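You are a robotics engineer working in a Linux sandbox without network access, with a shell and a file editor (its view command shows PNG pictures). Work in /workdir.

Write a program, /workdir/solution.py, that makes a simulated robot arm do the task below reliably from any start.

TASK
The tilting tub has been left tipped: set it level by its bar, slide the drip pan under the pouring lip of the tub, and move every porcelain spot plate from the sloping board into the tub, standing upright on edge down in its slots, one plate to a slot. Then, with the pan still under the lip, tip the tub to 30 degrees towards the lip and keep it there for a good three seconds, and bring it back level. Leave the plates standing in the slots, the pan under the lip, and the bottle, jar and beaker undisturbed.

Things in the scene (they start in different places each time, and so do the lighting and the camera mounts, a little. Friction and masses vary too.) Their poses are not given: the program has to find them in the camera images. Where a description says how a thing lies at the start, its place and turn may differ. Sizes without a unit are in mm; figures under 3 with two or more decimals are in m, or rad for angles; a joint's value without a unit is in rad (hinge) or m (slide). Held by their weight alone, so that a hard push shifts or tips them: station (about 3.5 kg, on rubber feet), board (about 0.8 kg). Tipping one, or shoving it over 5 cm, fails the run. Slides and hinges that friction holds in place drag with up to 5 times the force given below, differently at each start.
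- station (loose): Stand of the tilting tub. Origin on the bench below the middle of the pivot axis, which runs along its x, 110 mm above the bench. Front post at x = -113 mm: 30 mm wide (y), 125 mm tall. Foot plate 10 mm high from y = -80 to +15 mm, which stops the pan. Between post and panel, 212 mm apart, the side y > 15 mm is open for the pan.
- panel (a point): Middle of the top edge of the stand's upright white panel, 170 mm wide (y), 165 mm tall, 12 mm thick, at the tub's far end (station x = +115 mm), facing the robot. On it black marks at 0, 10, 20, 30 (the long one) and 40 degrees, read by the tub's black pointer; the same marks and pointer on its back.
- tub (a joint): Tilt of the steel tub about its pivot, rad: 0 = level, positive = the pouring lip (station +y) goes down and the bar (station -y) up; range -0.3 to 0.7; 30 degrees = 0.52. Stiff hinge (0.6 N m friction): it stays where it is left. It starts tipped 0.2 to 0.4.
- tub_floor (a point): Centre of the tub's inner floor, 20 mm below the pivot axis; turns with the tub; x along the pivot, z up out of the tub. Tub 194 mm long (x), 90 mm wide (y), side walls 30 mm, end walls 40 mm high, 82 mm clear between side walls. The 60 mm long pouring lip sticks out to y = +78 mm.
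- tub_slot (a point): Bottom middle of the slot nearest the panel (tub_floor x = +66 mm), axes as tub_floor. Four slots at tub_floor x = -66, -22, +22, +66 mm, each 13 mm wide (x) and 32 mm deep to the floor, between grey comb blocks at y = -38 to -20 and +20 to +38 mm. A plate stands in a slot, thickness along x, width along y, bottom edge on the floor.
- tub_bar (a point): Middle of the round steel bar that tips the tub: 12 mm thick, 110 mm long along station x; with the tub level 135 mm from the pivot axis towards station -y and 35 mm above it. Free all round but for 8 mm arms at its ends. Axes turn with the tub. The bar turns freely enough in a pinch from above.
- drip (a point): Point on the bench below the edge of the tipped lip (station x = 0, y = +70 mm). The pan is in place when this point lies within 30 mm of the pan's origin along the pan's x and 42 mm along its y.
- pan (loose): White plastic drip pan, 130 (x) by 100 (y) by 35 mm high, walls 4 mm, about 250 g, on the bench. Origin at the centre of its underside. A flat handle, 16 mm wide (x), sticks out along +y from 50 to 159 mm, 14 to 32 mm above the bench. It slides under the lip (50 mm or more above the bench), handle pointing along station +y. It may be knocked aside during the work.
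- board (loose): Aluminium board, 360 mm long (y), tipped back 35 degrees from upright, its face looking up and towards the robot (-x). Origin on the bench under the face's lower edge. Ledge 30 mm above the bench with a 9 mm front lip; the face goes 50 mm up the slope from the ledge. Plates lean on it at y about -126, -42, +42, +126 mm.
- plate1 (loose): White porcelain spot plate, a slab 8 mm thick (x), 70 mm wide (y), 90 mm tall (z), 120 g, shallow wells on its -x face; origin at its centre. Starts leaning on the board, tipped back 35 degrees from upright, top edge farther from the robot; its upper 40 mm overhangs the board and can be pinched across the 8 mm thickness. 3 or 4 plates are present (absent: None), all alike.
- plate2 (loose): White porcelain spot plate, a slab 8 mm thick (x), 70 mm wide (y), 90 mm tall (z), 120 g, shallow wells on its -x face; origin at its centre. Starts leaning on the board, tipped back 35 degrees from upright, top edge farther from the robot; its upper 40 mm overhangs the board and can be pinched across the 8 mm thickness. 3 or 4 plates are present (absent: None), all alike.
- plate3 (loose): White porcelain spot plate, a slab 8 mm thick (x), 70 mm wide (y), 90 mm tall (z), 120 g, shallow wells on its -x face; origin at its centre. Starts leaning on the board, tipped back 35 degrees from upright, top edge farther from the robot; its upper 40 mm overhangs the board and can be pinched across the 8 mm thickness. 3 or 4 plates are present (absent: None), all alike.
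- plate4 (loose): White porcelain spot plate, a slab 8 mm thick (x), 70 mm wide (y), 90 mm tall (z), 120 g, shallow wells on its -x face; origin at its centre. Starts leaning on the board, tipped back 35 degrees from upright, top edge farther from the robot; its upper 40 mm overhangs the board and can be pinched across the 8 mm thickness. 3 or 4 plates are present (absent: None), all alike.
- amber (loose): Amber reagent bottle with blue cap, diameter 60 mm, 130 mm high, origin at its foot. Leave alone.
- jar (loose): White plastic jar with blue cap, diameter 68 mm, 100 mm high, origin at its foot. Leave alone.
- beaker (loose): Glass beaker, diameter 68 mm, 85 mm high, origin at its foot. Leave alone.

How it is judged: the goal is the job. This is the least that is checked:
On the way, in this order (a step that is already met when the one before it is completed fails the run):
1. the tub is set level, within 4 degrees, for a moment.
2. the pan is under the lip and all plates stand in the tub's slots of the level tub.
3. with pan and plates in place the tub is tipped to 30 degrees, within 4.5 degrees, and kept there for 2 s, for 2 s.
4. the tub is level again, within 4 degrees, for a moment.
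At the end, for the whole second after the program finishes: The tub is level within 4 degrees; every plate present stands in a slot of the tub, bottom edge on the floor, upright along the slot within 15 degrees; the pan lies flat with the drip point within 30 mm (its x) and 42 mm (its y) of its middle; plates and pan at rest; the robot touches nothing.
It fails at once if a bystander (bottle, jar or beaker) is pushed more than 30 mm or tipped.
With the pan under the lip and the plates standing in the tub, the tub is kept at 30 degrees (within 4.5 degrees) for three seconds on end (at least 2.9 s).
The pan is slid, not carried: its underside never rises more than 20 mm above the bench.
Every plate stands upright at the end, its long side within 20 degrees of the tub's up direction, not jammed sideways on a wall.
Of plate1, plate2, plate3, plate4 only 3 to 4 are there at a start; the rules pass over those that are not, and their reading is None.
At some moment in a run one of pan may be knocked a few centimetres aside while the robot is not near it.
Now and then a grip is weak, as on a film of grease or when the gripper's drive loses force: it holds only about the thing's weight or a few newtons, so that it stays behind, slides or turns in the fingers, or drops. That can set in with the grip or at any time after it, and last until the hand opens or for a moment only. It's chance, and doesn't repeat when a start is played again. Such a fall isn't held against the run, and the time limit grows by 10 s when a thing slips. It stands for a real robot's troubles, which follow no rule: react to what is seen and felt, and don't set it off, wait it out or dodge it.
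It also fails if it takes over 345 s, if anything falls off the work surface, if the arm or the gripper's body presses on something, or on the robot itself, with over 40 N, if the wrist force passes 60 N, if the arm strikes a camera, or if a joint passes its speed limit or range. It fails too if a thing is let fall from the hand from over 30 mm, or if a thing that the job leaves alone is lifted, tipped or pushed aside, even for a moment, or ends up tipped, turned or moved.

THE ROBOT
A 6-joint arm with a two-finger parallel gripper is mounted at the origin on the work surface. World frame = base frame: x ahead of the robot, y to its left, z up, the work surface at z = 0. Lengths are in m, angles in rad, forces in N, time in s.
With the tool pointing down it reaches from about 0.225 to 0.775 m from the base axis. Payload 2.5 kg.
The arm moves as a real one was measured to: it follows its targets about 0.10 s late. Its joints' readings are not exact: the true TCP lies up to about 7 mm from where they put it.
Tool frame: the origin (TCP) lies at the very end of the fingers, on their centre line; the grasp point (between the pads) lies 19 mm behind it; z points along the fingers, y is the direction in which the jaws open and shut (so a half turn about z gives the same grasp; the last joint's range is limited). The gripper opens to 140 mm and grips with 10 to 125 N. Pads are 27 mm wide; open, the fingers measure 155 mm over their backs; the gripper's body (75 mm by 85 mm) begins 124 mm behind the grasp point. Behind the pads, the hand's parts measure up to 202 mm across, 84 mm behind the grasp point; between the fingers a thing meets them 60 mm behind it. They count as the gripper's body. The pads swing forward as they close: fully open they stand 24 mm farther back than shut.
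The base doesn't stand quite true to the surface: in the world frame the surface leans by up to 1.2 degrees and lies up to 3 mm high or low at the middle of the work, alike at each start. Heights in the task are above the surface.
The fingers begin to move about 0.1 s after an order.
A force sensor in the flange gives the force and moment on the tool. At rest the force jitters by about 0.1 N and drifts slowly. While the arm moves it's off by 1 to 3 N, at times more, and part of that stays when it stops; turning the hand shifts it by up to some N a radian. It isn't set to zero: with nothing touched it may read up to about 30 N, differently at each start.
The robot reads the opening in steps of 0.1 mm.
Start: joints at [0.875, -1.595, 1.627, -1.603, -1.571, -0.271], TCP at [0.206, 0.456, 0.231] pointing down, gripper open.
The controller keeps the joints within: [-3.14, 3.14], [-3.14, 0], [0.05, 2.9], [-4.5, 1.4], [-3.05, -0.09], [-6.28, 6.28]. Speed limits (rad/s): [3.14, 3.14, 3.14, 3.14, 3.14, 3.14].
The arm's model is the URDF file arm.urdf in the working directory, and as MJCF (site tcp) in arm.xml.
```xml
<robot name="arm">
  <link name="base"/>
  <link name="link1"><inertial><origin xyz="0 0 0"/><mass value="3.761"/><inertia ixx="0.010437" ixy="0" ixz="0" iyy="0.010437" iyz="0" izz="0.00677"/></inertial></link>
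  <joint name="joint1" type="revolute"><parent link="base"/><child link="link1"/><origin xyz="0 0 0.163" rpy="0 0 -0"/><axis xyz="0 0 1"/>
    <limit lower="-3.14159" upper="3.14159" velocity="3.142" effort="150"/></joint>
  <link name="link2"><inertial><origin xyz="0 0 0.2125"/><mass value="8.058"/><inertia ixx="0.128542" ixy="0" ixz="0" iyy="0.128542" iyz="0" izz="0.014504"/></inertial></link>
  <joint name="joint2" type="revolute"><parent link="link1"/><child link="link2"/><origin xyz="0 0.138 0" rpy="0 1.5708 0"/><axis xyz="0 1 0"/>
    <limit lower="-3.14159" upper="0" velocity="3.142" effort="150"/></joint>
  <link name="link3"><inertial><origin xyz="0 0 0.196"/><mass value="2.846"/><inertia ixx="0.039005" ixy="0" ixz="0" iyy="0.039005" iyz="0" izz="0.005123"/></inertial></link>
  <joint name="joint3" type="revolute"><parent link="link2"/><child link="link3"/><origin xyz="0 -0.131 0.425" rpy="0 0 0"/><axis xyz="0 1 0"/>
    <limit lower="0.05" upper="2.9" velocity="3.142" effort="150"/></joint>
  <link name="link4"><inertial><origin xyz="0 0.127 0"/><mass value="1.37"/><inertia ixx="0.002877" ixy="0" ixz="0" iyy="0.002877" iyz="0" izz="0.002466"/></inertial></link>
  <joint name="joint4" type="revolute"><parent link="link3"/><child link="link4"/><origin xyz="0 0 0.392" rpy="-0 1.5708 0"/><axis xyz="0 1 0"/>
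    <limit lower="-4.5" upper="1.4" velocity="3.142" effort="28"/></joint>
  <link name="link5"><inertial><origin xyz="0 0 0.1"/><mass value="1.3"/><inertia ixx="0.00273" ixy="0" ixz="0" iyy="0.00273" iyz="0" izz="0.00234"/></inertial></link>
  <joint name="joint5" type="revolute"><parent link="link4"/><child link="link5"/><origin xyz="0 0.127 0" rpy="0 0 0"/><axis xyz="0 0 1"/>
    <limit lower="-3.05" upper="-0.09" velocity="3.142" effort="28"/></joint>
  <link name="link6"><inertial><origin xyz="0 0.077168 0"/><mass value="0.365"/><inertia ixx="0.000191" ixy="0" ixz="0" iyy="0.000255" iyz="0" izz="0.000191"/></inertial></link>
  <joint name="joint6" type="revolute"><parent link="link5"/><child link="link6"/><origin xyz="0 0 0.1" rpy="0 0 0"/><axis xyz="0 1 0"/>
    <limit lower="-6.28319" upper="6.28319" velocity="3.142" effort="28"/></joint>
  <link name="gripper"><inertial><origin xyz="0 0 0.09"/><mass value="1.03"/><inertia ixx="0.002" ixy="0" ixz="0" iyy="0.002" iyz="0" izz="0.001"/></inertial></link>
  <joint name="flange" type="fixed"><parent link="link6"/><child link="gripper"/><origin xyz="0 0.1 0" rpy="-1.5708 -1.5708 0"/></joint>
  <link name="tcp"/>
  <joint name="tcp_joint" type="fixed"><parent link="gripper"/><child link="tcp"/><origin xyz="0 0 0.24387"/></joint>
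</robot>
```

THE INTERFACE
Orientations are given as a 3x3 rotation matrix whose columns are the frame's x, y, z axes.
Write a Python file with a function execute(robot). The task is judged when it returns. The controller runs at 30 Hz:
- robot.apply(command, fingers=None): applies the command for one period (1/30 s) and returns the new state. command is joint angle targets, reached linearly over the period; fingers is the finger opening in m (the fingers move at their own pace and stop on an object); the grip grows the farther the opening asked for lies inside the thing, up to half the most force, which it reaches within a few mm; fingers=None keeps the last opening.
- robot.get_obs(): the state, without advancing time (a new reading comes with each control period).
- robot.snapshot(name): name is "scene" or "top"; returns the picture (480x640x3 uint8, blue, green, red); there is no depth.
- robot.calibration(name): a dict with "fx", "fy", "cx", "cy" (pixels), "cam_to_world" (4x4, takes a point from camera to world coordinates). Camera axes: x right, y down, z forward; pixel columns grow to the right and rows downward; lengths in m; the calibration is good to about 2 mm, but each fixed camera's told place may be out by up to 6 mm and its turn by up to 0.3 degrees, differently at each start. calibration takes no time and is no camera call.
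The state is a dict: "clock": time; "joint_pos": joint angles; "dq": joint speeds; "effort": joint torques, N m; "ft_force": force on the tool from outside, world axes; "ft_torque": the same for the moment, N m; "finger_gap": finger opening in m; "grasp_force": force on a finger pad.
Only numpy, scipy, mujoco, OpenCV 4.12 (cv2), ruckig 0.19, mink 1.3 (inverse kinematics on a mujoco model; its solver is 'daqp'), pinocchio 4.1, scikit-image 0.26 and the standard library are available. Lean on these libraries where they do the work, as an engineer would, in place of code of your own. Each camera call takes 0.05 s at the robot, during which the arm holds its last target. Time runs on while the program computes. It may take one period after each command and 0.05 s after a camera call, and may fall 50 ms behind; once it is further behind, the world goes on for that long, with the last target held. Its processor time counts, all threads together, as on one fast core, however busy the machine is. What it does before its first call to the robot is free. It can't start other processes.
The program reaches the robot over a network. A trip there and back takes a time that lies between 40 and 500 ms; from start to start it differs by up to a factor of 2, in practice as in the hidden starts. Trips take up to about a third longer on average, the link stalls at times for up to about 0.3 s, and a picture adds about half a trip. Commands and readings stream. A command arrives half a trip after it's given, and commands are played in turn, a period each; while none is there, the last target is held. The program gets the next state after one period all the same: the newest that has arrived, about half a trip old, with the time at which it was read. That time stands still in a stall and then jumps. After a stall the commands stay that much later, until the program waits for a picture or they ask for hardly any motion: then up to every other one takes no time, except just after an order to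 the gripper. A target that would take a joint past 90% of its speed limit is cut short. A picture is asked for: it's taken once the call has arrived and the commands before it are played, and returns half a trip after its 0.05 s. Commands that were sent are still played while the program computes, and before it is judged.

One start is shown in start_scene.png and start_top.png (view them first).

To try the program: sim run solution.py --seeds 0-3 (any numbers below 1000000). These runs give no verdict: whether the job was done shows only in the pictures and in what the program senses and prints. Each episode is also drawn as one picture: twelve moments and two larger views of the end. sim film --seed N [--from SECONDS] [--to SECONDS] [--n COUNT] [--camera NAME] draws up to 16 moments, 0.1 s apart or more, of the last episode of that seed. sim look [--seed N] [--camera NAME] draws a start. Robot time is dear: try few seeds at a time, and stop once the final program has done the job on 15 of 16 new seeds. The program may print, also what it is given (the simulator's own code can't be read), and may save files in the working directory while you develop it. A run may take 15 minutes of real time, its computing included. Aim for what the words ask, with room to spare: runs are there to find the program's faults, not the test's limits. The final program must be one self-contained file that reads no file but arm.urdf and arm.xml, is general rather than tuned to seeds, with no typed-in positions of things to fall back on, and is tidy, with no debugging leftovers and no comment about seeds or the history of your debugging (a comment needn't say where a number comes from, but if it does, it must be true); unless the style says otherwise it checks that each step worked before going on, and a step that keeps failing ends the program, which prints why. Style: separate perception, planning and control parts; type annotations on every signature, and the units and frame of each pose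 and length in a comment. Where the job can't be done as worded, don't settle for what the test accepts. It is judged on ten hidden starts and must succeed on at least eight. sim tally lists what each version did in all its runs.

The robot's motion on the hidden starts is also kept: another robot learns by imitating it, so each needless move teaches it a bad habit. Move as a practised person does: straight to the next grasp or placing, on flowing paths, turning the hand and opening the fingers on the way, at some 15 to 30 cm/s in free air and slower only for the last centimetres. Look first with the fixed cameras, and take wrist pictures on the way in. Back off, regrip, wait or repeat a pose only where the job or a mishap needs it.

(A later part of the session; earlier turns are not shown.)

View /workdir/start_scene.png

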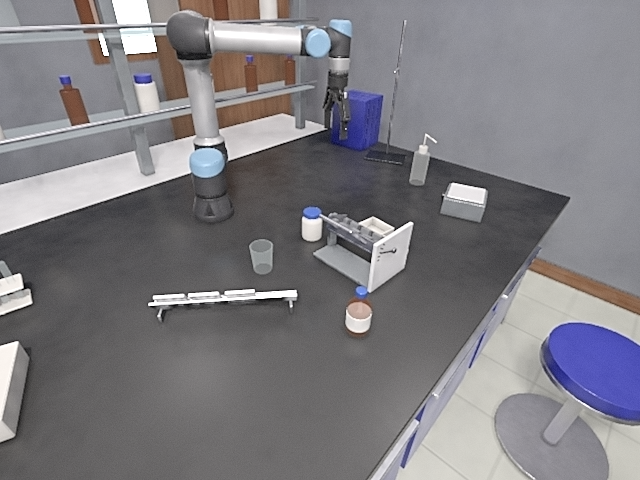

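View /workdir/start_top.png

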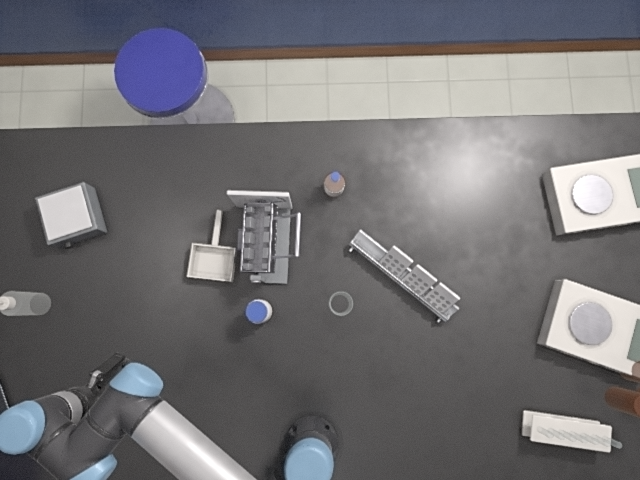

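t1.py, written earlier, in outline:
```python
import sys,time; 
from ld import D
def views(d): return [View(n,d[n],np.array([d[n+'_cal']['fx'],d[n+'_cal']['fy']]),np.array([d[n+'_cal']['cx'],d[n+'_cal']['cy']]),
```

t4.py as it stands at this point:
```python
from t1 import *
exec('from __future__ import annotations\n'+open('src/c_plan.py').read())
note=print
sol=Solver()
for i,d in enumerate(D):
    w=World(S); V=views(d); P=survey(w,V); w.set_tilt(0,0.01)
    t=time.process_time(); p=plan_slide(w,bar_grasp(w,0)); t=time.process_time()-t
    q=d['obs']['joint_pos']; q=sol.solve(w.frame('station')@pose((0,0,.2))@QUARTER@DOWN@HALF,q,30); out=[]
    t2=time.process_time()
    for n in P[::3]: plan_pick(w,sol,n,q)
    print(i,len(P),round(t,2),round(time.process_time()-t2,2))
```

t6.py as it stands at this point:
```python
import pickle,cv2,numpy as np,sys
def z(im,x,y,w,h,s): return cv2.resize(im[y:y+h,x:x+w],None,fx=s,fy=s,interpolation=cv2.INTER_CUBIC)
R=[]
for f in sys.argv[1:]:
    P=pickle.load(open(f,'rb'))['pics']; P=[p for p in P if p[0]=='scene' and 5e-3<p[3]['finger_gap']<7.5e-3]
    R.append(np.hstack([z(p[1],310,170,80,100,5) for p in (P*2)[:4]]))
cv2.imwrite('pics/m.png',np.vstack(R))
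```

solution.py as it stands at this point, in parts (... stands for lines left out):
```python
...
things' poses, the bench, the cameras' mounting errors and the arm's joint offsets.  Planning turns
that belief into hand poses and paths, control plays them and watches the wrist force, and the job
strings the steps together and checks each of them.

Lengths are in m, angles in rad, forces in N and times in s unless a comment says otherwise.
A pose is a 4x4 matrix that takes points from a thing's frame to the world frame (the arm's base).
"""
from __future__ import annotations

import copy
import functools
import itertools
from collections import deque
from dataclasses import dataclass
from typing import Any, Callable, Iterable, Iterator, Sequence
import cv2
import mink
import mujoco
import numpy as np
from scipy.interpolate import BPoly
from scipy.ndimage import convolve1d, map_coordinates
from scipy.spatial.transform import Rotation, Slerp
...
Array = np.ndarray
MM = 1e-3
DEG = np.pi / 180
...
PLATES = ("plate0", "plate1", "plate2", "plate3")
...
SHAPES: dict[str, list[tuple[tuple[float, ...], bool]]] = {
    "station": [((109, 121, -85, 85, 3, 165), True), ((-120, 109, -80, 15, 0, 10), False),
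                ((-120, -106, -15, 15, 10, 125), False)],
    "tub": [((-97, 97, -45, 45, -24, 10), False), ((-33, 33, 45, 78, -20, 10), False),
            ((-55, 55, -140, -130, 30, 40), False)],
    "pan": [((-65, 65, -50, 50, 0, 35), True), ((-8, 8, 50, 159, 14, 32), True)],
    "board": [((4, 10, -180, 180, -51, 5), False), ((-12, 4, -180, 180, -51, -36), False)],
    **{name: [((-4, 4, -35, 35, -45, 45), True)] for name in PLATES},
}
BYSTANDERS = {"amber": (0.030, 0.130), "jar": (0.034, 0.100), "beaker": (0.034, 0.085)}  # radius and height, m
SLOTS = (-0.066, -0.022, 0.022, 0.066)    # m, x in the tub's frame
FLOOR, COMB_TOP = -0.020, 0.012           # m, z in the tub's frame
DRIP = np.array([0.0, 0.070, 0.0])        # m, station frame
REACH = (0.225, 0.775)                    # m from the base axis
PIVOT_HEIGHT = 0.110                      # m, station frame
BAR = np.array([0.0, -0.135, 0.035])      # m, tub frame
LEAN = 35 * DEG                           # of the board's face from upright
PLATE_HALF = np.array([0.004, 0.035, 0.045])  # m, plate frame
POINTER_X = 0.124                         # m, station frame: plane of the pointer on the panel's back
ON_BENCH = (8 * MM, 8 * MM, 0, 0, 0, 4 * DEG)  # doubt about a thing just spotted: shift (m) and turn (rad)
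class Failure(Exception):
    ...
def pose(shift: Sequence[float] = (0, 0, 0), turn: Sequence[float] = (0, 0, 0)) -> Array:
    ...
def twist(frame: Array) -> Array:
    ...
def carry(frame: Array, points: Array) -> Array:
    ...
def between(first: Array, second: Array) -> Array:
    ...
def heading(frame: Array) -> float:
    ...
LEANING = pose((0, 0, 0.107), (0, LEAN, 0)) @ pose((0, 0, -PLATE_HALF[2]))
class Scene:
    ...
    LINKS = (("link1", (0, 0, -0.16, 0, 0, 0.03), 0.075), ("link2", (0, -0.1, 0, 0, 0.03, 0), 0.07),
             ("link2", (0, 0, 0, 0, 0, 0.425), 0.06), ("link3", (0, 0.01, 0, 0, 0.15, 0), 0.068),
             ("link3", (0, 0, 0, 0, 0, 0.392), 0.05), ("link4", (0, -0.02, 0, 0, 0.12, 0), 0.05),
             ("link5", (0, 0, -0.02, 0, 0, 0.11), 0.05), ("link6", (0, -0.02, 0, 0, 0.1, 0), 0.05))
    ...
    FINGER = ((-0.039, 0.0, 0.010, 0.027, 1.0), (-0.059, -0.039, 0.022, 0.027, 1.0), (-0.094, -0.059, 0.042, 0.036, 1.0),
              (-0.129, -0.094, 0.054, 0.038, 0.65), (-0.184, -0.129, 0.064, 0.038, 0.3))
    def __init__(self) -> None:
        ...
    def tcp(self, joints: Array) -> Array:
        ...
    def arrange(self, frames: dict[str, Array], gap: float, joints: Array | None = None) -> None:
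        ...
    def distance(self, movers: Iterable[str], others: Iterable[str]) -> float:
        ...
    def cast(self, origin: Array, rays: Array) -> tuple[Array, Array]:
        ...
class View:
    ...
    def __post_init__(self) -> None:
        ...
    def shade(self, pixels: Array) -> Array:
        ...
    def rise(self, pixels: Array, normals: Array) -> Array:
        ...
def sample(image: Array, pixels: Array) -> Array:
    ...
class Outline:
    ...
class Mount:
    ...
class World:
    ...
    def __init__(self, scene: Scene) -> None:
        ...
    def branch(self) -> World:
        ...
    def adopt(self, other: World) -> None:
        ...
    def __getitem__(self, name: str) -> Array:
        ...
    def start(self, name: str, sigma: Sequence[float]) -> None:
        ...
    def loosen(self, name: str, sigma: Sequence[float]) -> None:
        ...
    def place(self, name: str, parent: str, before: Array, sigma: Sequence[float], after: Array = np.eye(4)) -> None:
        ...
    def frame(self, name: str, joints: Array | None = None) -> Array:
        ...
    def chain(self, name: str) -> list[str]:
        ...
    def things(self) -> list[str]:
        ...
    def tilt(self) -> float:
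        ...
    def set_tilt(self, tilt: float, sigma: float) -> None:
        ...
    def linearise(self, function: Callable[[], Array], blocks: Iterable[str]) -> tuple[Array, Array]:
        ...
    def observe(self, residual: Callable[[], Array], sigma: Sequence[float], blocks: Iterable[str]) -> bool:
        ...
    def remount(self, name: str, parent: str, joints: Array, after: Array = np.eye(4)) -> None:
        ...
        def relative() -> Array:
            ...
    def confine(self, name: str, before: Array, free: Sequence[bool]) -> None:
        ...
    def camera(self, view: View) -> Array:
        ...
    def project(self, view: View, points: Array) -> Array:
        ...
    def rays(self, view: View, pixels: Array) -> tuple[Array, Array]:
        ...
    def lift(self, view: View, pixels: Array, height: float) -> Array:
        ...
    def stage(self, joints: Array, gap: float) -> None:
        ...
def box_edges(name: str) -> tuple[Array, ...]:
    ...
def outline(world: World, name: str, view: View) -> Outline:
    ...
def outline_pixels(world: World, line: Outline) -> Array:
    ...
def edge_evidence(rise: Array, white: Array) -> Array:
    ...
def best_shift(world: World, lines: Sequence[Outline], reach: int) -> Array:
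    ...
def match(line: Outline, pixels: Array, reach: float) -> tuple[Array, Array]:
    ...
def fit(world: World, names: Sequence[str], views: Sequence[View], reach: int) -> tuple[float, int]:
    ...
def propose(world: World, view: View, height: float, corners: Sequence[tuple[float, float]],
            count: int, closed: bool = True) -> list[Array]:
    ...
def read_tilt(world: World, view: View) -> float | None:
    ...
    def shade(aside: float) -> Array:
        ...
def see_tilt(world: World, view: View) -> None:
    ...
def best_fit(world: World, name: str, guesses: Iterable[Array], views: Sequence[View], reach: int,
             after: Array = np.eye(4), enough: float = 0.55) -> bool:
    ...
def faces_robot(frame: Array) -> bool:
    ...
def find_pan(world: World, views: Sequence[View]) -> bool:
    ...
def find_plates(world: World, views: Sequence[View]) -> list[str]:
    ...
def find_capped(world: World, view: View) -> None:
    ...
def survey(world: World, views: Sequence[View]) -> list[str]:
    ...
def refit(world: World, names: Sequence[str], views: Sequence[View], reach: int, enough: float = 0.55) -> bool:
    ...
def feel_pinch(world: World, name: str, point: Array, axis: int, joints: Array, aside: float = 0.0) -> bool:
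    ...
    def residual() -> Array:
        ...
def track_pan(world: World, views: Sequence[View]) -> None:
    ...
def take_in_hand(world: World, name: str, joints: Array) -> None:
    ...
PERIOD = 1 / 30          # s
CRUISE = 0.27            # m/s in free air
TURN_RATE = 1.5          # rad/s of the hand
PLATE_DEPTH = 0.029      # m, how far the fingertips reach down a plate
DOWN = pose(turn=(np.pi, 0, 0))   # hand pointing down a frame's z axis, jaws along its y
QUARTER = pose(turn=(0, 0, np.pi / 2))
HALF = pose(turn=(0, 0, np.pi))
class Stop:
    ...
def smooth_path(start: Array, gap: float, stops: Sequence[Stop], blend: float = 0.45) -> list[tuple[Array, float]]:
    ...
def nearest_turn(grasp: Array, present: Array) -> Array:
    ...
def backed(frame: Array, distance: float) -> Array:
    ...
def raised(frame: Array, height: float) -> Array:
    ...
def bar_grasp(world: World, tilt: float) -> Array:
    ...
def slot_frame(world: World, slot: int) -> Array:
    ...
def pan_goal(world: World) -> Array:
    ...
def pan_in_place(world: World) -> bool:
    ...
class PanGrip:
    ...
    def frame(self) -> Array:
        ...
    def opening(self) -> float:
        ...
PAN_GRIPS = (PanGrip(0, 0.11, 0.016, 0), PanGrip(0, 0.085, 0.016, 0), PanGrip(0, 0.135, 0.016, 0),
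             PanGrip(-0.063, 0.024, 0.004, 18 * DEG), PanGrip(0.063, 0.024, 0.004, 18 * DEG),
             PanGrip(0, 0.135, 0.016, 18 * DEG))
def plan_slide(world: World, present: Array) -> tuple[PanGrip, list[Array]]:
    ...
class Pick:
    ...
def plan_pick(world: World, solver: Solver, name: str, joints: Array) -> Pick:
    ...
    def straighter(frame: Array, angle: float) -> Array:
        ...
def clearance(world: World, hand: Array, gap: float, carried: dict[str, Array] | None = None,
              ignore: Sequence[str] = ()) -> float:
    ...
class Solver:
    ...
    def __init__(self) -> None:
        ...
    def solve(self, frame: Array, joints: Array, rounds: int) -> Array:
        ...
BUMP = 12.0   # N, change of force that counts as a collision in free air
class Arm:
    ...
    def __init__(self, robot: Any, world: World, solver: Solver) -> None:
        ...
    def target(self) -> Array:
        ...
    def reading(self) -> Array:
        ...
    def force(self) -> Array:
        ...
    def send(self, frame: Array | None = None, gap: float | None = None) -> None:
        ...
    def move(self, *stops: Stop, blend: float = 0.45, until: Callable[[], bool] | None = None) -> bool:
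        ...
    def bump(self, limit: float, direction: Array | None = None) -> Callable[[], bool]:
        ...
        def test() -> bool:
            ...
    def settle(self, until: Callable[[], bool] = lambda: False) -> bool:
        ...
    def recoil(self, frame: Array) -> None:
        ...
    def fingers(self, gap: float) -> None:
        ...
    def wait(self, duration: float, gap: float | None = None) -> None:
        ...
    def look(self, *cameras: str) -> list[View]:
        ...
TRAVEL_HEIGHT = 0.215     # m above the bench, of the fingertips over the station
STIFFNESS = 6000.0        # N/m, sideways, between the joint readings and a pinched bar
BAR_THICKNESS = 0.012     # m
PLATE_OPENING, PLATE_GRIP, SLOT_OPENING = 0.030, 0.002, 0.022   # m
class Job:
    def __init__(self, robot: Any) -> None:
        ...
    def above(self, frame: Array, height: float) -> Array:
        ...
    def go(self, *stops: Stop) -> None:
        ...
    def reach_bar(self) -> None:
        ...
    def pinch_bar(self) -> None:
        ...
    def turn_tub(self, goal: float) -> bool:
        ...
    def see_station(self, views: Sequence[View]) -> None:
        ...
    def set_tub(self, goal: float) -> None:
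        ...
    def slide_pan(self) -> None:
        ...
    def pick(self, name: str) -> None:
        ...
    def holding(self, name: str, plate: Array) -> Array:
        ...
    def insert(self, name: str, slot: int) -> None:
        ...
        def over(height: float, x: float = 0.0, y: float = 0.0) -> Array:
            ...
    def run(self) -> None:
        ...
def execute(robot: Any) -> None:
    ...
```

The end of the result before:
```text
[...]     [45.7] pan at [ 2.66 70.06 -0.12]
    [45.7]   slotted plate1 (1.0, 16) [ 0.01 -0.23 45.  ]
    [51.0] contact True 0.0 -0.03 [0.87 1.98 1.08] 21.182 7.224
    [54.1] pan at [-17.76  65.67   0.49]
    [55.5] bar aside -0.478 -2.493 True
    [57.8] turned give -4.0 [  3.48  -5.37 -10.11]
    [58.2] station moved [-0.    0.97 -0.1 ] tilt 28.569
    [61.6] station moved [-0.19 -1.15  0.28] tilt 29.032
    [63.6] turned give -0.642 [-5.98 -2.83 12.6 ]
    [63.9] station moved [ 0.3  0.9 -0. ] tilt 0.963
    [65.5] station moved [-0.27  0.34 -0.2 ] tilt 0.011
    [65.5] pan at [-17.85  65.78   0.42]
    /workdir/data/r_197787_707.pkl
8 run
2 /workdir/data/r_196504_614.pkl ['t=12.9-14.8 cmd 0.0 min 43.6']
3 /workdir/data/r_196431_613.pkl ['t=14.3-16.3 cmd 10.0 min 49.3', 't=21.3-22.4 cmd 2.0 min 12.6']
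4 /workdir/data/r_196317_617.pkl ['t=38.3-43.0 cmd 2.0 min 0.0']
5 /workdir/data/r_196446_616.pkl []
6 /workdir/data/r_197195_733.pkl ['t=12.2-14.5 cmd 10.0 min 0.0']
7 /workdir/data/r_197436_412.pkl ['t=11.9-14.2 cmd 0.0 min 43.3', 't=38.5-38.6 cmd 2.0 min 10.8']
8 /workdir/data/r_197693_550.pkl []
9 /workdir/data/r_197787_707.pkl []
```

```bash
cd /workdir; cat > t7.py <<'E'
from t1 import *
exec('from __future__ import annotations\n'+open('src/c_plan.py').read())
note=lambda *a:0
sol=Solver()
for i,d in enumerate(D):
    w=World(S); V=views(d); P=survey(w,V); w.set_tilt(0,0.01)
    g,p=plan_slide(w,bar_grasp(w,0)); out=[]
    for f in (backed(p[0],0.05),backed(p[0],0.12),p[-1]):
        if f is p[-1]: w.place('pan','station',pose((0,.073,0)),[0]*6)
        q=sol.solve(f,np.array([0.3,-1.3,1.7,-2,-1.57,0]),60); w.stage(q,g.opening); r=[]
        for v in V:
            v.joints=q; r.append(int(np.count_nonzero(outline(w,'pan',v).plain)))
        out.append(r)
    print(i,g.x,out)
E
export OMP_NUM_THREADS=1 OPENBLAS_NUM_THREADS=1; python t7.py; python pl.py data/r_196317_617.pkl:36.5:40 data/r_196431_613.pkl:13:26; sim film --seed 4 --from 37.8 --to 39.6 --n 8 --camera top
python -c "
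import pickle,cv2,numpy as np
def z(im,x,y,w,h,s): return cv2.resize(im[y:y+h,x:x+w],None,fx=s,fy=s,interpolation=cv2.INTER_CUBIC)
P=[p for p in pickle.load(open('data/r_196317_617.pkl','rb'))['pics'] if p[0]=='top']
Q=[p for p in pickle.load(open('data/r_196504_614.pkl','rb'))['pics'] if p[0]=='top']
print([p[3]['clock'] for p in Q])
cv2.imwrite('pics/m.png',np.vstack([np.hstack([z(p[1],140,170,390,210,2) for p in P[-2:]]),np.hstack([z(p[1],140,170,260,210,2) for p in Q[-3:]])]))"
```

View /workdir/pics/p.png

View /workdir/pics/m.png

```text
0 0 [[21, 34], [22, 40], [19, 12]]
1 0 [[21, 30], [21, 54], [0, 3]]
2 0 [[27, 85], [25, 107], [26, 10]]
3 0 [[26, 95], [27, 112], [5, 2]]
4 -0.063 [[36, 35], [44, 35], [29, 3]]
5 0 [[31, 132], [40, 132], [14, 10]]
6 0 [[30, 91], [33, 107], [25, 10]]
7 -0.063 [[39, 38], [48, 38], [25, 13]]
8 0 [[23, 55], [27, 75], [29, 9]]
9 0 [[32, 68], [46, 68], [23, 10]]
10 0 [[26, 72], [27, 88], [7, 10]]
11 0 [[24, 154], [28, 154], [26, 0]]
12 0 [[17, 73], [24, 73], [0, 4]]
13 0 [[30, 46], [30, 67], [12, 10]]
14 -0.063 [[28, 16], [26, 16], [29, 19]]
15 -0.063 [[33, 11], [38, 11], [25, 5]]
16 0 [[31, 89], [30, 110], [22, 4]]
17 0 [[21, 62], [23, 83], [34, 8]]
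18 0 [[25, 22], [26, 46], [8, 4]]
19 0 [[27, 78], [29, 93], [23, 2]]
picture: /workdir/pics/part_0_4.png
[0.2583, 8.975, 19.7583, 25.0417, 28.7583, 34.4, 38.375, 44.0667, 46.6833, 55.075, 59.4917]
```

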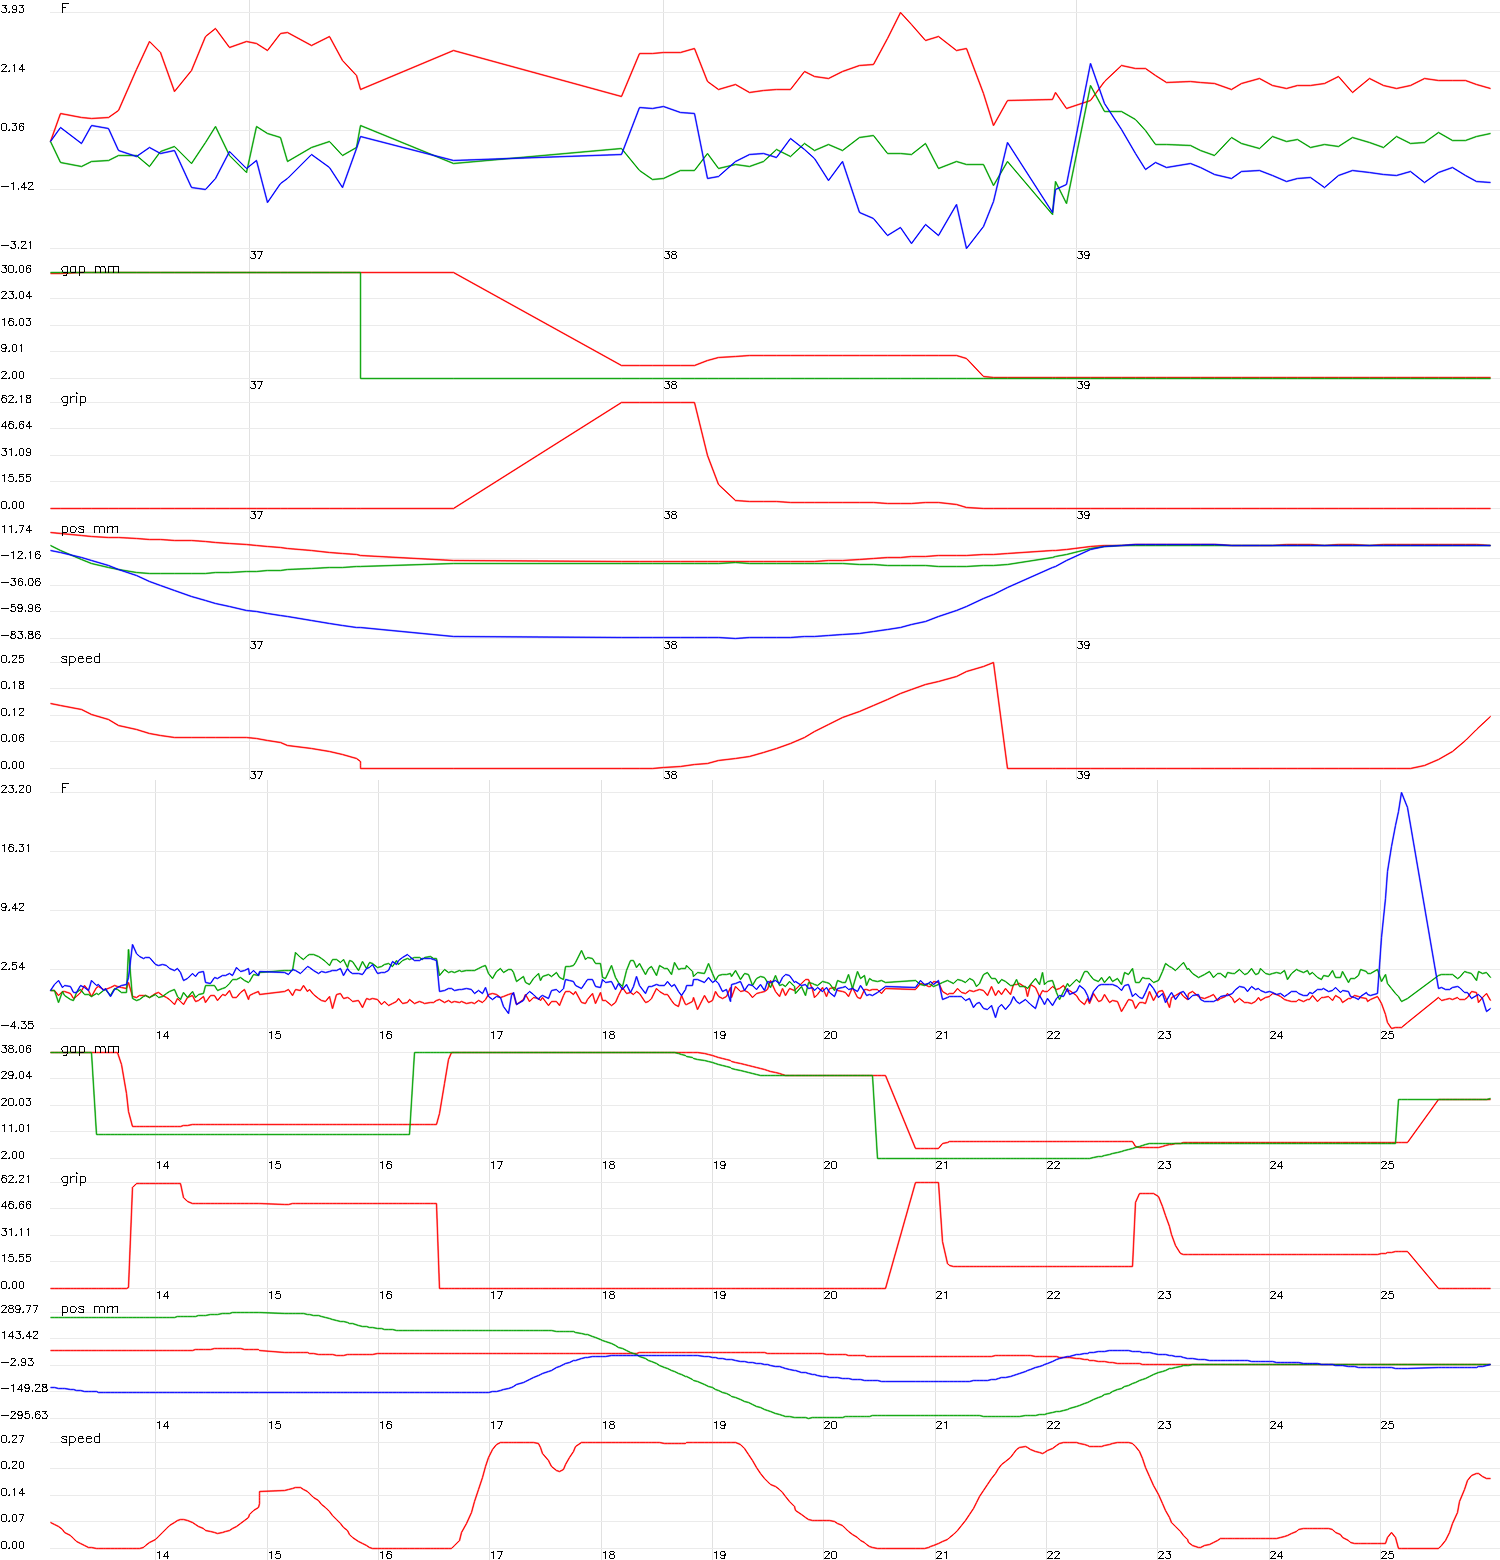

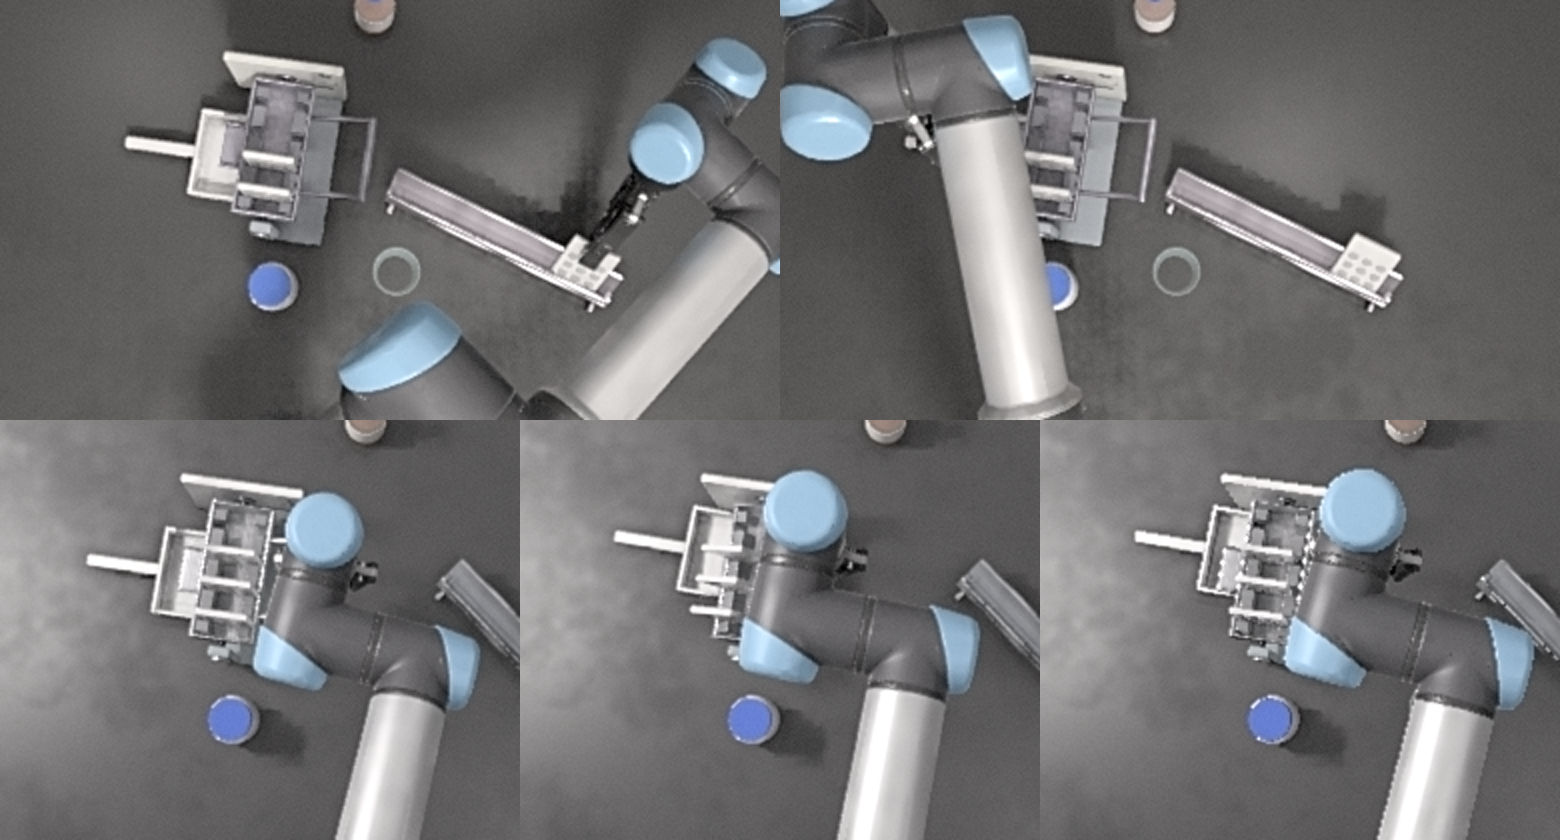

